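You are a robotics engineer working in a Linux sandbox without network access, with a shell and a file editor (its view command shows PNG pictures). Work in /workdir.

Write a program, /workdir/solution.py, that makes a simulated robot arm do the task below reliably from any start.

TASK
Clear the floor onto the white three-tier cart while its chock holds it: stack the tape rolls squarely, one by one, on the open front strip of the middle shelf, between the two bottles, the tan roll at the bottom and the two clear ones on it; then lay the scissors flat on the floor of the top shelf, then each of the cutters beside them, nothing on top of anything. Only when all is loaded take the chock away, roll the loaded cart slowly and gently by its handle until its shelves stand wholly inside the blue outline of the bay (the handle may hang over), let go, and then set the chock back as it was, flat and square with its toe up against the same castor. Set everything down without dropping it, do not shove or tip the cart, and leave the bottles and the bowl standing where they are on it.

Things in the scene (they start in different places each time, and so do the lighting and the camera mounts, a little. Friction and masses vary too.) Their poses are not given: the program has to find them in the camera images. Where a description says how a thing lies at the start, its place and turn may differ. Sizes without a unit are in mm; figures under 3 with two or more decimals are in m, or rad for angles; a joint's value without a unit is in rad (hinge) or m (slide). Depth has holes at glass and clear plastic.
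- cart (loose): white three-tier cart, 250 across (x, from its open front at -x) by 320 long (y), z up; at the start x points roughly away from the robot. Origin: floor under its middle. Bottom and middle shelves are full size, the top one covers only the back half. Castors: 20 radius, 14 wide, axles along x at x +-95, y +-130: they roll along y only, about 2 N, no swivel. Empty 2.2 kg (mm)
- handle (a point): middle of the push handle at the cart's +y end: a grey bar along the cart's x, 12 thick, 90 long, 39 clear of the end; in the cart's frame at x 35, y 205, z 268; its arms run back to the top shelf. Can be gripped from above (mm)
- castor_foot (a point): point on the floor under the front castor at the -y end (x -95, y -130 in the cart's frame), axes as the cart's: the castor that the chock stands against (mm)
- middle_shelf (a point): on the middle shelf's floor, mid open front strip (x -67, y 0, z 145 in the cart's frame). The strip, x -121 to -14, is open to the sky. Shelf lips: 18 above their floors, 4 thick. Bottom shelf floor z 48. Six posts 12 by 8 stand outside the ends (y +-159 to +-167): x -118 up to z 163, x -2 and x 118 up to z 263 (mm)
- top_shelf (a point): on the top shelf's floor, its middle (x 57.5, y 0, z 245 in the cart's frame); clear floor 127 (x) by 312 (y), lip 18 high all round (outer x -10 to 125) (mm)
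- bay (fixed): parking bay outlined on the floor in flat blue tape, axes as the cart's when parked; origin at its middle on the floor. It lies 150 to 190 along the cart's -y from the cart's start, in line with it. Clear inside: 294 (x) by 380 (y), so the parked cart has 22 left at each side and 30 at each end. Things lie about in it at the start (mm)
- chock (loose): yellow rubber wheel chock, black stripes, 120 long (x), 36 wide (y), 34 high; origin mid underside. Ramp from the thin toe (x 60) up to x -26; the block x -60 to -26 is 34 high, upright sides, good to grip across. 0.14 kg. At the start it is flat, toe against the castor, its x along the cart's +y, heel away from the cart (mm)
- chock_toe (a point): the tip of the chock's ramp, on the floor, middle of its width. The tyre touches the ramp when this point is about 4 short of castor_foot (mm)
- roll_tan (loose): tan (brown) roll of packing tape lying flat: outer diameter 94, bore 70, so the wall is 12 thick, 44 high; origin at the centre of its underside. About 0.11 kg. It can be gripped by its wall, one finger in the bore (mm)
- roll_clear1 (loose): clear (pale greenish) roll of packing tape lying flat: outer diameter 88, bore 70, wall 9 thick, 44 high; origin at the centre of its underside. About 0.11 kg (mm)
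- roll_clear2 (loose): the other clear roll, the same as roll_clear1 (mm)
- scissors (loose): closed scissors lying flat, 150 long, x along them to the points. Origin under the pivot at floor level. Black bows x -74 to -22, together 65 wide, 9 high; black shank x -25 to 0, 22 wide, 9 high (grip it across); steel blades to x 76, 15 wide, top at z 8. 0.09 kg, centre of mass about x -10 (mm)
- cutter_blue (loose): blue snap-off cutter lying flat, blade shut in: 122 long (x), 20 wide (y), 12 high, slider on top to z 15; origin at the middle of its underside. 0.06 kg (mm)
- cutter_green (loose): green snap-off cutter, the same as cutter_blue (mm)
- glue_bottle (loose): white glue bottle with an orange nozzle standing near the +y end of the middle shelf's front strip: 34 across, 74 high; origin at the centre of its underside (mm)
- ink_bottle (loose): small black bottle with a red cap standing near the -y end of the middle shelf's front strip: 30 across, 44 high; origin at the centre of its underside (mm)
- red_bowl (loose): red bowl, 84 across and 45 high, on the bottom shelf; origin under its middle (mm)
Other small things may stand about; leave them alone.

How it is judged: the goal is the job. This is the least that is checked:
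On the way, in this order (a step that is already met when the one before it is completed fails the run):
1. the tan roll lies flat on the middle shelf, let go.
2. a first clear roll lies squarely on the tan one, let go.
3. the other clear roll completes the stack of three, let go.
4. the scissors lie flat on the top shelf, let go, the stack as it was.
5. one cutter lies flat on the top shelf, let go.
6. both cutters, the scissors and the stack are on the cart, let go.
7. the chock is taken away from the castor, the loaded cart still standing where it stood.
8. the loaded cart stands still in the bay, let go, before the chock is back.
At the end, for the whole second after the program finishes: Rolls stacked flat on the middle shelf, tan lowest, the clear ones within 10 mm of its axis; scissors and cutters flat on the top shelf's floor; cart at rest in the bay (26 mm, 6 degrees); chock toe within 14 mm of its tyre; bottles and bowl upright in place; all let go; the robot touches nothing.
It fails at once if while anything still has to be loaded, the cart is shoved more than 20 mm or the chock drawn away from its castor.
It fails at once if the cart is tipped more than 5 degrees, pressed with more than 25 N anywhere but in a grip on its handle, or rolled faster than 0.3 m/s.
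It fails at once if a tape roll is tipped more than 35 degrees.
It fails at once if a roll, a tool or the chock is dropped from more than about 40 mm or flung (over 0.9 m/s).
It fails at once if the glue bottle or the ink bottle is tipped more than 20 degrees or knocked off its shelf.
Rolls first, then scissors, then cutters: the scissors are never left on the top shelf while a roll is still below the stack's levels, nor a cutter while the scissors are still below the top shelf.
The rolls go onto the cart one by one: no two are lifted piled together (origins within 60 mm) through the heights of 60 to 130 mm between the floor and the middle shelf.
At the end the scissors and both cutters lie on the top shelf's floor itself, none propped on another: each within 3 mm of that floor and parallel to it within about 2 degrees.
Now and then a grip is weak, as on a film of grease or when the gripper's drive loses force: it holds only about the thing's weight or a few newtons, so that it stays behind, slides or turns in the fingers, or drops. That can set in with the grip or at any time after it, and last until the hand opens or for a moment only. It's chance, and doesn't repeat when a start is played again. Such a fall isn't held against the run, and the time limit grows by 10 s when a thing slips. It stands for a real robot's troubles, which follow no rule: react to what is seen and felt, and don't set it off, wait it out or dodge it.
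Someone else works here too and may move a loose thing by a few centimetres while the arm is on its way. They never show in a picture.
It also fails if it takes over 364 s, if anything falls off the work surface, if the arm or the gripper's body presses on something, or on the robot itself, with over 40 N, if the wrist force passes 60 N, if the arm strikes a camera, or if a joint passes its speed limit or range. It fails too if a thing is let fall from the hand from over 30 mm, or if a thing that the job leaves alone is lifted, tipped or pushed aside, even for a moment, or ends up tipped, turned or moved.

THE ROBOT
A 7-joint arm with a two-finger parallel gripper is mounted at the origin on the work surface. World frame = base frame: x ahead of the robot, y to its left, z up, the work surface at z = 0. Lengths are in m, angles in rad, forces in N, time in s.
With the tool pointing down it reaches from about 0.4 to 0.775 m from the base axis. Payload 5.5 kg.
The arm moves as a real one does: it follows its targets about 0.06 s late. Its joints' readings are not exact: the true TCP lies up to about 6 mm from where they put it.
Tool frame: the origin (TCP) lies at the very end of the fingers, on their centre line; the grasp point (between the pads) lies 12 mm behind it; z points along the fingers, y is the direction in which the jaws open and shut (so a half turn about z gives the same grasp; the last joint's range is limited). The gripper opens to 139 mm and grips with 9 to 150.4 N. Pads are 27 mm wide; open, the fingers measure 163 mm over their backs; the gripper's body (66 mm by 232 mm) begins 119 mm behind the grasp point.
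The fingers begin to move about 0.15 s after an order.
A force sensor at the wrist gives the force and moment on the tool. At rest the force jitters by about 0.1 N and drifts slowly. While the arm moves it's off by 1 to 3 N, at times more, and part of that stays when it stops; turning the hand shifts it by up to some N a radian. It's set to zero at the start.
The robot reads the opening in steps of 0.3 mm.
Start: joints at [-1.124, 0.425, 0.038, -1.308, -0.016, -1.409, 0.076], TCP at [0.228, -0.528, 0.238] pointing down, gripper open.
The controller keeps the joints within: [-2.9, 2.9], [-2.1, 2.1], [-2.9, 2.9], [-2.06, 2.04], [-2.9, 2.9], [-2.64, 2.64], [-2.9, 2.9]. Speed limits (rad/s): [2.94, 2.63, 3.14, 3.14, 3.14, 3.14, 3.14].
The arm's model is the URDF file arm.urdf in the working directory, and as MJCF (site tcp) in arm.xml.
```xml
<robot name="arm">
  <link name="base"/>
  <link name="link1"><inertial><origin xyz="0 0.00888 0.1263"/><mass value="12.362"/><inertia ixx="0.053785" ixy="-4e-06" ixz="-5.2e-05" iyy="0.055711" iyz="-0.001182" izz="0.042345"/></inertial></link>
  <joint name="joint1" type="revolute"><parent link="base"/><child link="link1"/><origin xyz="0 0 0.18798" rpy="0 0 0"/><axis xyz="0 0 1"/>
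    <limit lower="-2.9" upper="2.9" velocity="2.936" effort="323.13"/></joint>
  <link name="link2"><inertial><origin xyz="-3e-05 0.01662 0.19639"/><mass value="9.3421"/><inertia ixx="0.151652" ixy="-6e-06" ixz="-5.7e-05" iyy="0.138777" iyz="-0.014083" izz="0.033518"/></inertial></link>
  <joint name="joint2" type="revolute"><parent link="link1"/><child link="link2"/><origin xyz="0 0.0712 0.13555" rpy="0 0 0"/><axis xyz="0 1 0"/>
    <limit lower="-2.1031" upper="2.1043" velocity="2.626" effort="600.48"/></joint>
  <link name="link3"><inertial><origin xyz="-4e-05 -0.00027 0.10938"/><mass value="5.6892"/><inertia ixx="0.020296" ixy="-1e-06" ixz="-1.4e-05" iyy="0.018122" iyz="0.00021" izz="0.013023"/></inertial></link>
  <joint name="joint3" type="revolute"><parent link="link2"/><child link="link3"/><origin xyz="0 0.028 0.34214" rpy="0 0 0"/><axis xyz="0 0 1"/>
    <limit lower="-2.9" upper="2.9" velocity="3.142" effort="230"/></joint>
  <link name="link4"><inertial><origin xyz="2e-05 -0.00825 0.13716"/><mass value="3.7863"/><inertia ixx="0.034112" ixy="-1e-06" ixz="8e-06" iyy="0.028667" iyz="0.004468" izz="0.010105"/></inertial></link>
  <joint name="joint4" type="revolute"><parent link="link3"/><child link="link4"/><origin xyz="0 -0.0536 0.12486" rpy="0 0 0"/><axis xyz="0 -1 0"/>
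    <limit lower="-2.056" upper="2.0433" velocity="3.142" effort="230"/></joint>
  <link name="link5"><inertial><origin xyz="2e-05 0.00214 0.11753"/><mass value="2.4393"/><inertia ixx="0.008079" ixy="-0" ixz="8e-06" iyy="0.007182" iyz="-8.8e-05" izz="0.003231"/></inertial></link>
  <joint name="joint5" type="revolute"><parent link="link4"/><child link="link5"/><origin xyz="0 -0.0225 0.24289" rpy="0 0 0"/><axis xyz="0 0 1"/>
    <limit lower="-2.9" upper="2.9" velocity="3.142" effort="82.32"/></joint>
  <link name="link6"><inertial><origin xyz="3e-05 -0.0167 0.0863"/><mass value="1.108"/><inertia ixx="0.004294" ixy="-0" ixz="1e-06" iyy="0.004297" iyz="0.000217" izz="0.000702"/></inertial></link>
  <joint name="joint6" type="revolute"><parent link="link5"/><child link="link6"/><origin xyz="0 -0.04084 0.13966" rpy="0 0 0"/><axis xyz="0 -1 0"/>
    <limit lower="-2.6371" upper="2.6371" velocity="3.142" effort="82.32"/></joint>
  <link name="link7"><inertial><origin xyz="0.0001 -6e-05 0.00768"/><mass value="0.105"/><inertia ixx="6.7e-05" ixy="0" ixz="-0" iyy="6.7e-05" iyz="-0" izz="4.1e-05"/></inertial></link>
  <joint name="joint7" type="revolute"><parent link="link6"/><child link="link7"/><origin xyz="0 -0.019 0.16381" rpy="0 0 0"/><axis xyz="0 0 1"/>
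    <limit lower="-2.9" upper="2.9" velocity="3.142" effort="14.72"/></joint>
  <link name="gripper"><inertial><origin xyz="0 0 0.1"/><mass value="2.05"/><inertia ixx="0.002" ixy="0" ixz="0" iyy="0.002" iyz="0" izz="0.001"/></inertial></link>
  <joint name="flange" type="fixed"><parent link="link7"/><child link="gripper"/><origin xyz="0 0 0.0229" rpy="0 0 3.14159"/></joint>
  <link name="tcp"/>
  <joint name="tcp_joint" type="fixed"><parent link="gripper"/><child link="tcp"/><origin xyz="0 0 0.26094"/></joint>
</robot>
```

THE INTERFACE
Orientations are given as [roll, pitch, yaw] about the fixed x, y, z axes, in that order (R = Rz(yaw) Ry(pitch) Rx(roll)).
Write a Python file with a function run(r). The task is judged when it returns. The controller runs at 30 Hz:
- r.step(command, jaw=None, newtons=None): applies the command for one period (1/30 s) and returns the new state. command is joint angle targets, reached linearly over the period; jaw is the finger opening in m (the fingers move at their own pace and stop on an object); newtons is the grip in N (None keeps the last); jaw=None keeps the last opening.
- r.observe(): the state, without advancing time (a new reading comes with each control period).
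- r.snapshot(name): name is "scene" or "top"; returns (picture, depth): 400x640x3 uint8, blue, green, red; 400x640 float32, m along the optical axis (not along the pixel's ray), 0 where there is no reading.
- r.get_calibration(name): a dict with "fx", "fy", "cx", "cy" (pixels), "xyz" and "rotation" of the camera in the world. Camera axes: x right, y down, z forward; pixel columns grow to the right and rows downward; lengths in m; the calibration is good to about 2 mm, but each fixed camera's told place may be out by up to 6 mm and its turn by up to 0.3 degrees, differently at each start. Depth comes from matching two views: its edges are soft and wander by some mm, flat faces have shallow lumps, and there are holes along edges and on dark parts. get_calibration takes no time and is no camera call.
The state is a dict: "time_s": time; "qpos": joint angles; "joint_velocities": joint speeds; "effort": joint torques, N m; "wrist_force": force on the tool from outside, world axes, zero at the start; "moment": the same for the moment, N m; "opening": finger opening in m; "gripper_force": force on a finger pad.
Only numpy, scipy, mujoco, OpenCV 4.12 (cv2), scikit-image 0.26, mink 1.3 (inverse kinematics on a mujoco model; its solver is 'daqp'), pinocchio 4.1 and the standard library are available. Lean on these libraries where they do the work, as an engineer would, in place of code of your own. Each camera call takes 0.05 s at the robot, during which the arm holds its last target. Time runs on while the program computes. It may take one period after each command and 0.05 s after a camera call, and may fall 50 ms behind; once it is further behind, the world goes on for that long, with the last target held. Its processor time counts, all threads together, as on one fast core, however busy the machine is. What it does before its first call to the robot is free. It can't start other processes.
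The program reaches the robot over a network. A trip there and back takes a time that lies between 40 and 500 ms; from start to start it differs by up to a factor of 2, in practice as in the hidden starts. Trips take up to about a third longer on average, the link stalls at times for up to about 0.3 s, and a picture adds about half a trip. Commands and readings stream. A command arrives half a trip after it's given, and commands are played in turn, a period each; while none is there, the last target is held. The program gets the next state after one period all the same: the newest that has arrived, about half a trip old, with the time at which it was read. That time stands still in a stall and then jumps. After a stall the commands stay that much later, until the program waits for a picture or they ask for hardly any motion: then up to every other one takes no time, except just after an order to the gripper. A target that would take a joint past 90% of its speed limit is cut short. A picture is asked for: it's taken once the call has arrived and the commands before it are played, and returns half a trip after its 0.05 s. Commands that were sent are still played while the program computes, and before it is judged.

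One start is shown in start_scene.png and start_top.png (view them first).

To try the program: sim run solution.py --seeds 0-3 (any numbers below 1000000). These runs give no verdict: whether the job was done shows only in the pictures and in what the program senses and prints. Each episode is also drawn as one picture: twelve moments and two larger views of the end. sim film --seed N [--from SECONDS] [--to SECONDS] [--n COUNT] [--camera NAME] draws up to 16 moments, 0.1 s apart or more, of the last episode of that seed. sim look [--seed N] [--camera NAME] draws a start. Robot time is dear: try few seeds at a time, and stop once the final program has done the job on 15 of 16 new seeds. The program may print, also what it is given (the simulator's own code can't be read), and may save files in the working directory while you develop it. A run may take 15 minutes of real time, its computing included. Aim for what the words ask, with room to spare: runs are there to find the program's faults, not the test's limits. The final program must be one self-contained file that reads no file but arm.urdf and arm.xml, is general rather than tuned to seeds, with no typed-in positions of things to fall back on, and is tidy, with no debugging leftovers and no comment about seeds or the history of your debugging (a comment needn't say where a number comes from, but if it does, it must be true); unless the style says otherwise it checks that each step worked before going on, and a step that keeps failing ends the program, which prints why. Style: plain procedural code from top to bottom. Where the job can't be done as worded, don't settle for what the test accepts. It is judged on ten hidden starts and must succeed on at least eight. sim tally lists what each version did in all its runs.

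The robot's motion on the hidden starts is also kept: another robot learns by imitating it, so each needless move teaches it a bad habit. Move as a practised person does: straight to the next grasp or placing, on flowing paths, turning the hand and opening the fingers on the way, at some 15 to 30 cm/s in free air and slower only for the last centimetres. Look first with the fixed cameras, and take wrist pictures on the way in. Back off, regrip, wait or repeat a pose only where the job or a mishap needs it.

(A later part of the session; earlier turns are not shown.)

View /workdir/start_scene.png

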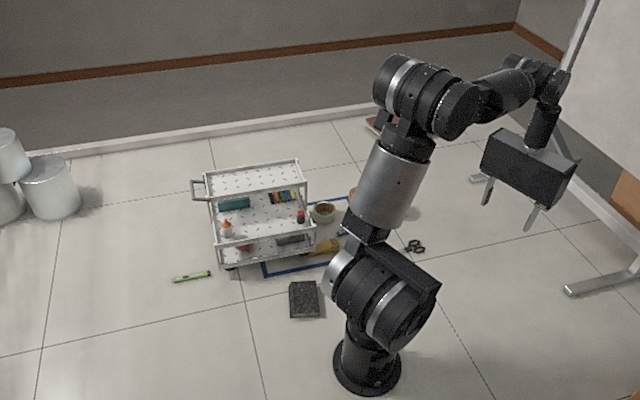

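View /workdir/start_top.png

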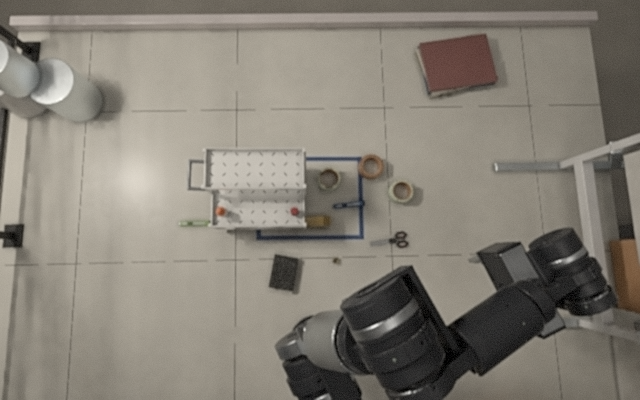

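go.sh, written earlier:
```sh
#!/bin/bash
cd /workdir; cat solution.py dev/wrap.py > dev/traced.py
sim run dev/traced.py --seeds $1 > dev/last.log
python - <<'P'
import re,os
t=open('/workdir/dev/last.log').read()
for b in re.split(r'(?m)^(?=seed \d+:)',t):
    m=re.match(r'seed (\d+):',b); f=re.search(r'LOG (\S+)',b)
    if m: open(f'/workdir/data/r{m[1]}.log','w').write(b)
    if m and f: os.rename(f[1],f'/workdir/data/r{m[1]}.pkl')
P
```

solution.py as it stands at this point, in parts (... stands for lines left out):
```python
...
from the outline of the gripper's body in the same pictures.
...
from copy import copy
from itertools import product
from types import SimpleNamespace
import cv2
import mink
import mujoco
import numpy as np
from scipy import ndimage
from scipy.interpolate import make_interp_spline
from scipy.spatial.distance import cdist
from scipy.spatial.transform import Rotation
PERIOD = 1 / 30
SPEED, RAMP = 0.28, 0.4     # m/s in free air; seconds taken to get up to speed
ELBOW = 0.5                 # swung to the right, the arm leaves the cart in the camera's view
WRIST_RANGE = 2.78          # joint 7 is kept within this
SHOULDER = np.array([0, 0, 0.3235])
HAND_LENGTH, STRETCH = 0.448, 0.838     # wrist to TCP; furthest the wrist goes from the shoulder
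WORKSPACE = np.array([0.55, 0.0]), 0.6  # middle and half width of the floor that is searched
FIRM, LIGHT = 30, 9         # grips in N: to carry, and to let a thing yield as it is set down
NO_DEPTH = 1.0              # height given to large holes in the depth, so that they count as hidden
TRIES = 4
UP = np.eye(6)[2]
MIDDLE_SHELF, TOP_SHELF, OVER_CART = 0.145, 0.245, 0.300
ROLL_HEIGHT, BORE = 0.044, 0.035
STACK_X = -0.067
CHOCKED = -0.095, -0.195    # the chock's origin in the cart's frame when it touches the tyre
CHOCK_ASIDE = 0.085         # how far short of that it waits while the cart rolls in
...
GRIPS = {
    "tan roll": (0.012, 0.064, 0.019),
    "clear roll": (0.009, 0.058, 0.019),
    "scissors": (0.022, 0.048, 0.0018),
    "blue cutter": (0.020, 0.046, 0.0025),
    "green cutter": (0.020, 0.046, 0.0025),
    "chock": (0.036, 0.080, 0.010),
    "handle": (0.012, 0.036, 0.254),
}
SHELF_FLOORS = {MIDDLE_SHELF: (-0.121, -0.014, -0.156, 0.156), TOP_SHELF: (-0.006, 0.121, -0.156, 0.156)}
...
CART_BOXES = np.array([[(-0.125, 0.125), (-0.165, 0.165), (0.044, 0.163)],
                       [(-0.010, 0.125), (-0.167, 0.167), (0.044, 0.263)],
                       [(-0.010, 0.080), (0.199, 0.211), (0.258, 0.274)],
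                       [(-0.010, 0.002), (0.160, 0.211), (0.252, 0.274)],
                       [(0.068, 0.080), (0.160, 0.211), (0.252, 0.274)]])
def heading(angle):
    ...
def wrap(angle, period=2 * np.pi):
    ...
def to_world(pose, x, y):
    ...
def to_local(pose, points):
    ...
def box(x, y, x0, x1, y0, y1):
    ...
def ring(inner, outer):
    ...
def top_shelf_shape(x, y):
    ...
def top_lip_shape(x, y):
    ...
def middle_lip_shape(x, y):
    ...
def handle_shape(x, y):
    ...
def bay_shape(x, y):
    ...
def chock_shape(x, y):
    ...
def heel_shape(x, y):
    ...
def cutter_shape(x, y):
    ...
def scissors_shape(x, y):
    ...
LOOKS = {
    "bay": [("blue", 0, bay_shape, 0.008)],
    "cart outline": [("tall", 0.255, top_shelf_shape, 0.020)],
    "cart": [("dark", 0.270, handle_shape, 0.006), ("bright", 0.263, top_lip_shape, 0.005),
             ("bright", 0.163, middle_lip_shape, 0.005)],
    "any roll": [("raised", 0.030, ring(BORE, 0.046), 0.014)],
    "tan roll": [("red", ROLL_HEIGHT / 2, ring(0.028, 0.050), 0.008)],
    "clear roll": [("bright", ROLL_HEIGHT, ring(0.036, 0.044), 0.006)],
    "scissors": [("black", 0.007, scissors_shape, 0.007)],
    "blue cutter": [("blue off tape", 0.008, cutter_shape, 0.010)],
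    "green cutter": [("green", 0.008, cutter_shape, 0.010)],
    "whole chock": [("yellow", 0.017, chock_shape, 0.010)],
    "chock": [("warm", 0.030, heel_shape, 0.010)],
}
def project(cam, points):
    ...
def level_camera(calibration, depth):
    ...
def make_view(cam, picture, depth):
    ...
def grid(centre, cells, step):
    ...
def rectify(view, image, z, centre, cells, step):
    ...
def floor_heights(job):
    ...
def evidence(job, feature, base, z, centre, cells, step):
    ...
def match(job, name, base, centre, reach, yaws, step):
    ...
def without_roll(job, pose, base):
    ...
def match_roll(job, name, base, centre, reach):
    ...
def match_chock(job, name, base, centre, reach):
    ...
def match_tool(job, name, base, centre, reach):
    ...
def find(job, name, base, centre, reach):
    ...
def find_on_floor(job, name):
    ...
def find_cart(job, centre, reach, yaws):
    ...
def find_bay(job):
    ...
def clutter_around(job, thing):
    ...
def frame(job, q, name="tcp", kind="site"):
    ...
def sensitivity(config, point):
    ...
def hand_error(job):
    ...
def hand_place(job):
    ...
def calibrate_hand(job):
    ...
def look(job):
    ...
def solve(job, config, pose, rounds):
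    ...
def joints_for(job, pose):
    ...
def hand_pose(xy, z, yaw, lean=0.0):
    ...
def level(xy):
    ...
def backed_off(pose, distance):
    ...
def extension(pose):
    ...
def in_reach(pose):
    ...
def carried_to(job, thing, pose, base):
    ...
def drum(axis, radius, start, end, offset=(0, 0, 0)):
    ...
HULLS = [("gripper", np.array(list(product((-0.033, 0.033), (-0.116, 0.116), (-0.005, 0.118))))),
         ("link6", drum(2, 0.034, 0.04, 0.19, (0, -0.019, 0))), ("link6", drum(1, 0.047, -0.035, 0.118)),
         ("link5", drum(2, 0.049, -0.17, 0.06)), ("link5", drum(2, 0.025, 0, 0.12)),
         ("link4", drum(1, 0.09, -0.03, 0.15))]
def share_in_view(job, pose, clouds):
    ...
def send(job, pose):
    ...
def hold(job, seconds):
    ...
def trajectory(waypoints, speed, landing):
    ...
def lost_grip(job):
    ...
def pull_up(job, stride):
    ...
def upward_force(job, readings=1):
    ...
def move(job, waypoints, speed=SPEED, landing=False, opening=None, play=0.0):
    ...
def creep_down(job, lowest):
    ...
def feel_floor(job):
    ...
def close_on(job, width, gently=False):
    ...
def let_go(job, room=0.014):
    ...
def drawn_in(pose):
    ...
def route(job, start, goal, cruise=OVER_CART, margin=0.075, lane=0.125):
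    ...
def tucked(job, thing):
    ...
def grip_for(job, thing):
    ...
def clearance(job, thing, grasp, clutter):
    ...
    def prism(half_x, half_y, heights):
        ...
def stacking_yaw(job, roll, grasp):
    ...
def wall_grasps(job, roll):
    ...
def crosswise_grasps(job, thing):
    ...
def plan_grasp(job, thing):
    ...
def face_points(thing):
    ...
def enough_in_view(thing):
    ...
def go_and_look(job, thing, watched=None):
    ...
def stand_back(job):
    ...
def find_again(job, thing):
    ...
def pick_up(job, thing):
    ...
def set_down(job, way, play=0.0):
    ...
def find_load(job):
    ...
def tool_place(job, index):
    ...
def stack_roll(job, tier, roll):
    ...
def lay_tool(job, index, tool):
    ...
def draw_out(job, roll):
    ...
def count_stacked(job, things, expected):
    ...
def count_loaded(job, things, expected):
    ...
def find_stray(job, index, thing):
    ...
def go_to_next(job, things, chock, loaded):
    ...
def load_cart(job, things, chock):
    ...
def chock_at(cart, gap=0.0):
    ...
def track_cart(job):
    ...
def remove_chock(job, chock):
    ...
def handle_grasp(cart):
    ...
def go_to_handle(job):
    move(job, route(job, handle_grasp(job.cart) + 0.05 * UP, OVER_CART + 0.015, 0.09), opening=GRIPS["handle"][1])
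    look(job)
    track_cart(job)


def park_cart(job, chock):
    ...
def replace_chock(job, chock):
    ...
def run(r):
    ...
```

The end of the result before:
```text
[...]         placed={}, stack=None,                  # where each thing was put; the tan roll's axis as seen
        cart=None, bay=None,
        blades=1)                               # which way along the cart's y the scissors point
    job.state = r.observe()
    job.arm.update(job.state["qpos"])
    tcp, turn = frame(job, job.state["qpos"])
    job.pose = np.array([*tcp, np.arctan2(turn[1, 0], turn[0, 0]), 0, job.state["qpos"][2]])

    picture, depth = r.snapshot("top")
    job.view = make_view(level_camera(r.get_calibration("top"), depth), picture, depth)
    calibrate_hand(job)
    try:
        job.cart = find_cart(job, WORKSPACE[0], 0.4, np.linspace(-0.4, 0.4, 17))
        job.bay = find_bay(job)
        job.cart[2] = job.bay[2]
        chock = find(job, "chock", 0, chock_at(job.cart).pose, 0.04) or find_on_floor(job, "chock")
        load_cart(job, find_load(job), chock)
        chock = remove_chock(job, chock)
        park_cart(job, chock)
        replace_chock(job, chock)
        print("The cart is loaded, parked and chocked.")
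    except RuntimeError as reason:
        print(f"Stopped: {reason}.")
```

```bash
cd /workdir && python - <<'E'
s=open('solution.py').read()
old='''    move(job, route(job, handle_grasp(job.cart) + 0.05 * UP, OVER_CART + 0.015, 0.09), opening=GRIPS["handle"][1])
'''
new='''    above = handle_grasp(job.cart) + 0.05 * UP
    move(job, route(job, job.pose, above, OVER_CART + 0.015, 0.09), opening=GRIPS["handle"][1])
'''
assert old in s
open('solution.py','w').write(s.replace(old,new))
E
cat dev/go.sh; cat dev/dry2.py; cat dev/wrap.py; cat dev/sum.py
```

```text
#!/bin/bash
cd /workdir; cat solution.py dev/wrap.py > dev/traced.py
sim run dev/traced.py --seeds $1 > dev/last.log
python - <<'P'
import re,os
t=open('/workdir/dev/last.log').read()
for b in re.split(r'(?m)^(?=seed \d+:)',t):
    m=re.match(r'seed (\d+):',b); f=re.search(r'LOG (\S+)',b)
    if m: open(f'/workdir/data/r{m[1]}.log','w').write(b)
    if m and f: os.rename(f[1],f'/workdir/data/r{m[1]}.pkl')
P
# kinematic dry run on the captured starts: clearances, joint ranges and speeds
import sys,os,time; sys.path[:0]=['/workdir','/workdir/dev']; os.chdir('/workdir')
import solution as S, numpy as np; from common import load
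from types import SimpleNamespace as NS
np.set_printoptions(precision=2,suppress=True,linewidth=200)
class R:
    def __init__(s,D): s.D=D; s.q=np.array([-1.1244,.4254,.0377,-1.309,-.0155,-1.4088,.0764]); s.Q=[s.q]; s.o=.139
    def observe(s): return dict(qpos=s.q.copy(),wrist_force=np.zeros(3),opening=s.o,time_s=len(s.Q)/30,gripper_force=30)
    def step(s,q,j=None,n=None):
        s.q=q.copy(); s.Q.append(s.q)
        if j: s.o=j
        return s.observe()
    def snapshot(s,n): return s.D[n][0]
    def get_calibration(s,n): return s.D[n+'_cal']
G=NS(pts=None,name='',worst={})
def close_on(job,name,g=0): job.jaw=0; job.held=job.robot.o=S.GRIPS[name][0]; job.state=job.robot.observe(); G.name=name; return True
def touch(job,d): job.pose[2]-=.003 if job.held else .0064; return True
_p=S.pick_up
def pick(job,t):
    o=_p(job,t); g=S.grid((0,0),20,.004).reshape(-1,2)
    d=np.hypot(*g.T)-.047 if 'roll' in t.name else np.minimum(S.box(*g.T,-.074,-.022,-.033,.033),S.box(*g.T,-.03,.076,-.008,.008)) if t.name=='scissors' else S.box(*g.T,-.061,.061,-.01,.01)
    G.pts=S.to_local(job.pose[[0,1,3]],[S.to_world(t.pose,*p) for p in g[(d<0)&(d>-.005)]]); G.h=job.pose[2]; return o
_s=S.send
def send(job,p):
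    _s(job,p); p=job.pose; A=np.array([S.heading(p[3]),S.heading(p[3]+np.pi/2)])
    ol=lambda a,b:np.array([(x,y) for x in(-a,0,a) for y in np.linspace(-b,b,25)])
    L=[('body',ol(.033,.116),p[2]+.131)]
    if abs(S.to_local(job.cart,p)[0]-.032)>.006 or p[2]<.25: L+=[('fing',ol(.0135,job.robot.o/2+.012),p[2])]
    if job.held and G.name not in('chock','handle'): L+=[('obj',G.pts,p[2]-G.h)]
    B=[(-.125,-.121,-.167,.167,.163),(-.125,.125,-.167,-.156,.163),(-.125,.125,.156,.167,.163),(-.01,-.006,-.167,.167,.263),(.121,.125,-.167,.167,.263),(-.01,.125,-.167,-.156,.263),(-.01,.125,.156,.167,.263),S.CART_BOXES[2],(-.09,-.045,-.15,-.105,.189),(-.09,-.045,.105,.15,.219)]
    for n,P,z in L:
        x,y=S.to_local(job.cart,P@A+p[:2]).T; c=[max(S.box(x,y,*b[:4]).min(),z-b[4]) for b in B]; k=(G.name,n,bool(job.held))
        if min(c)<G.worst.get(k,(6.,))[0]/1e3: G.worst[k]=(round(min(c)*1e3,1).item(),int(np.argmin(c)))
    e=np.linalg.norm(S.hand_place(job)-p[:3]); G.e=max(G.e,e)
S.send=send; S.pick_up=pick; S.close_on=close_on; S.feel_floor=lambda j:None; S.clutter_around=lambda j,t,f=S.clutter_around:f(j,t)[:0 if t.name=="chock" else None]; S.count_loaded=lambda j,t,e:(setattr(j,'stack',S.to_world(j.cart,S.STACK_X,0)),e)[1]; S.look=lambda j:None; S.track_cart=lambda j:None
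_f=S.find; S.find=lambda j,n,b,c,r:NS(name=n,pose=c.copy(),base=0,score=1) if n=='chock' else _f(j,n,b,c,r)
for s in range(12):
    G.worst={};G.e=0;G.name=''; r=R(load(s)); t=time.process_time(); S.run(r); Q=np.array(r.Q)
    print(s,'T',round(len(Q)/30,1),'ik',round(G.e*1e3,2),'v',abs(np.diff(Q,axis=0)).max(0)*30,'q4',Q[:,3].min().round(2),Q[:,3].max().round(2),'q7',Q[:,6].min().round(2),Q[:,6].max().round(2)); print('  ',G.worst)

# ---- development wrapper
import pickle as _pk, os as _os
np.set_printoptions(precision=1,suppress=True,linewidth=200)
_run=run
class _R:
    def __init__(s,r):
        s.r=r; s.log=[]; s.cal=r.get_calibration('top'); s.t=0
        s.f=open('/workdir/data/run_%d.pkl'%(s.cal['xyz'][0]*1e9),'wb'); print('LOG',s.f.name); s.put('cal',s.cal)
    def put(s,*a): _pk.dump(a,s.f); s.f.flush()
    def observe(s): return s.r.observe()
    def get_calibration(s,n): return s.r.get_calibration(n)
    def step(s,q,j=None,n=None):
        st=s.r.step(q,j,n); s.t=st['time_s']; s.put('step',q,j,n,st); return st
    def snapshot(s,n):
        o=s.r.snapshot(n); s.put('snap',n,o,s.r.observe()); return o
def _trace(name,show):
    f=globals()[name]
    def g(job,*a,**k):
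        o=f(job,*a,**k); m=show(job,a,o)
        if m is not None: print('%5.1f'%job.robot.t,name,*m)
        job.robot.put('ev',name,job.robot.t)
        return o
    globals()[name]=g
_trace('find',lambda j,a,o:(a[0],round(a[1],3),o and to_local(j.cart,o.pose)*1e3,o and round(np.degrees(o.pose[2]-j.cart[2]))))
_trace('calibrate_hand',lambda j,a,o:(len(j.edges),hand_error(j)*1e3))
_trace('find_cart',lambda j,a,o:(o*1e3,to_local(j.bay,o)*1e3 if hasattr(j,'bay') else ''))
_trace('move',lambda j,a,o:None if o=='done' else (o,j.pose*1e3))
_trace('feel_floor',lambda j,a,o:(round(j.floor*1e3,1),))
_trace('let_go',lambda j,a,o:('peak',round(max(j.forces[-40:]),1),'err',(hand_place(j)-j.pose[:3])*1e3))
_trace('close_on',lambda j,a,o:(a[0],o,round(j.state['opening']*1e3,1),round(j.state['gripper_force']),'yaw',round(np.degrees(j.pose[3])),'at',to_local(j.cart,j.pose)*1e3,'err',(hand_place(j)-j.pose[:3])*1e3))
_trace('go_and_look',lambda j,a,o:(a[0].name,(j.pose[:2]-a[0].pose[:2])*1e3))
def run(r): _run(_R(r))
import sys,re
for s in sys.argv[1:]:
    L=open(f'/workdir/data/r{s}.log').read().split('\n'); print(L[0],L[1].split('limit):')[-1]); last={}; pk=[]; op=[]
    for l in L[3:]:
        w=l.split()
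        m=re.search(r'find (\w+ ?[a-z]*) (0\.\d+) \[(.*)\] (\S+)',l)
        if m: last[m[1][:3]+m[2][2:]]='(%s)'%','.join(str(round(float(x))) for x in m[3].split())+(m[4] if 'roll' not in m[1] else '')
        elif 'find chock' in l: last['chock']=l.split('chock 0')[1]
        elif 'find_cart' in l: last['cart']=l.split(']',1)[1]
        elif 'feel_floor' in l: last['floor']=w[-1]
        elif 'calibrate' in l: last['cal']=l[l.index('['):]
        elif 'let_go' in l: pk.append(w[3])
        elif 'close_on' in l and 'True' in l: op.append(w[w.index('True')+1])
        elif w and w[0] not in('LOG','seed') and not re.search('find |go_and_look|^\d+ run',l): print('   !',l.strip())
    print('    ',' '.join(k+'='+v for k,v in last.items())); print('     peaks',*pk,' widths',*op)
```

```bash
cd /workdir/dev && sed -i "s/if hasattr(j,'bay') else/if j.bay is not None else/" wrap.py wrap0.py && cat v13.py common.py; python - <<'E'
s=open('dry2.py').read()
s=s.replace("def close_on(job,name,g=0): job.jaw=0; job.held=job.robot.o=S.GRIPS[name][0]; job.state=job.robot.observe(); G.name=name; return True",
"def close_on(job,w,gently=0):\n    job.jaw=0; job.held=job.robot.o=w; job.state=job.robot.observe()\n    if gently: G.name='handle'\n    return True")
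s=s.replace("    o=_p(job,t);","    G.name=t.name; o=_p(job,t);")
s=s.replace("S.CART_BOXES[2]","(-.01,.08,.16,.211,.274)")
open('dry2.py','w').write(s)
E
```

```text
from rl import *
from common import load
os.chdir('/workdir')
class R:
    def __init__(s,D): s.D=D
    def observe(s): return dict(qpos=np.array([-1.1244,.4254,.0377,-1.309,-.0155,-1.4088,.0764]),time_s=0)
    def snapshot(s,n): return s.D[n][0]
    def get_calibration(s,n): return s.D[n+'_cal']
def lc(j,T,c):
    o=[]
    for t in T+[c]:
        try: g=S.plan_grasp(j,t); m='r%d'%min(99,S.clearance(j,t,g,np.zeros((0,2)))*1e3)+(' L%.2f'%g[4] if g[4] else '')
        except RuntimeError: m='FAIL'; bad.append(s)
        x,y=S.to_local(j.cart,t.pose)*1e3; o.append('%s(%d,%d%s)%.2f %s'%(t.name[0],x,y,'' if 'roll' in t.name else ',%d'%np.degrees(t.pose[2]-j.cart[2]),t.score,m))
    print(s,(j.cart*1e3).astype(int),*o); raise KeyError
S.load_cart=lc; bad=[]
for s in [102,103]+list(range(200,260)):
    try: S.run(R(load(s))); print(s); bad.append(s)
    except KeyError: pass
bad=sorted(set(bad+[int(a) for a in sys.argv[1:]])); o=[cv2.putText(cv2.resize(load(s)['top'][0][0][120:280,150:470],None,fx=3,fy=3,interpolation=2),str(s),(5,25),0,1,(0,0,255),2) for s in bad][:8]
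if o: o+=[o[0]*0]*(len(o)%2); cv2.imwrite('pics/m.png',np.vstack([np.hstack(o[i:i+2]) for i in range(0,len(o),2)]))
import numpy as np, pickle, cv2
from scipy.spatial.transform import Rotation as Rot
def load(s): return pickle.load(open(f'/workdir/data/s{s}.pkl','rb'))
def cloud(d,c):
    v,u=np.mgrid[:400,:640]
    p=np.stack([(u-c['cx'])/c['fx']*d,(v-c['cy'])/c['fy']*d,d],-1)
    return p@Rot.from_euler('xyz',c['rotation']).as_matrix().T+c['xyz']
```

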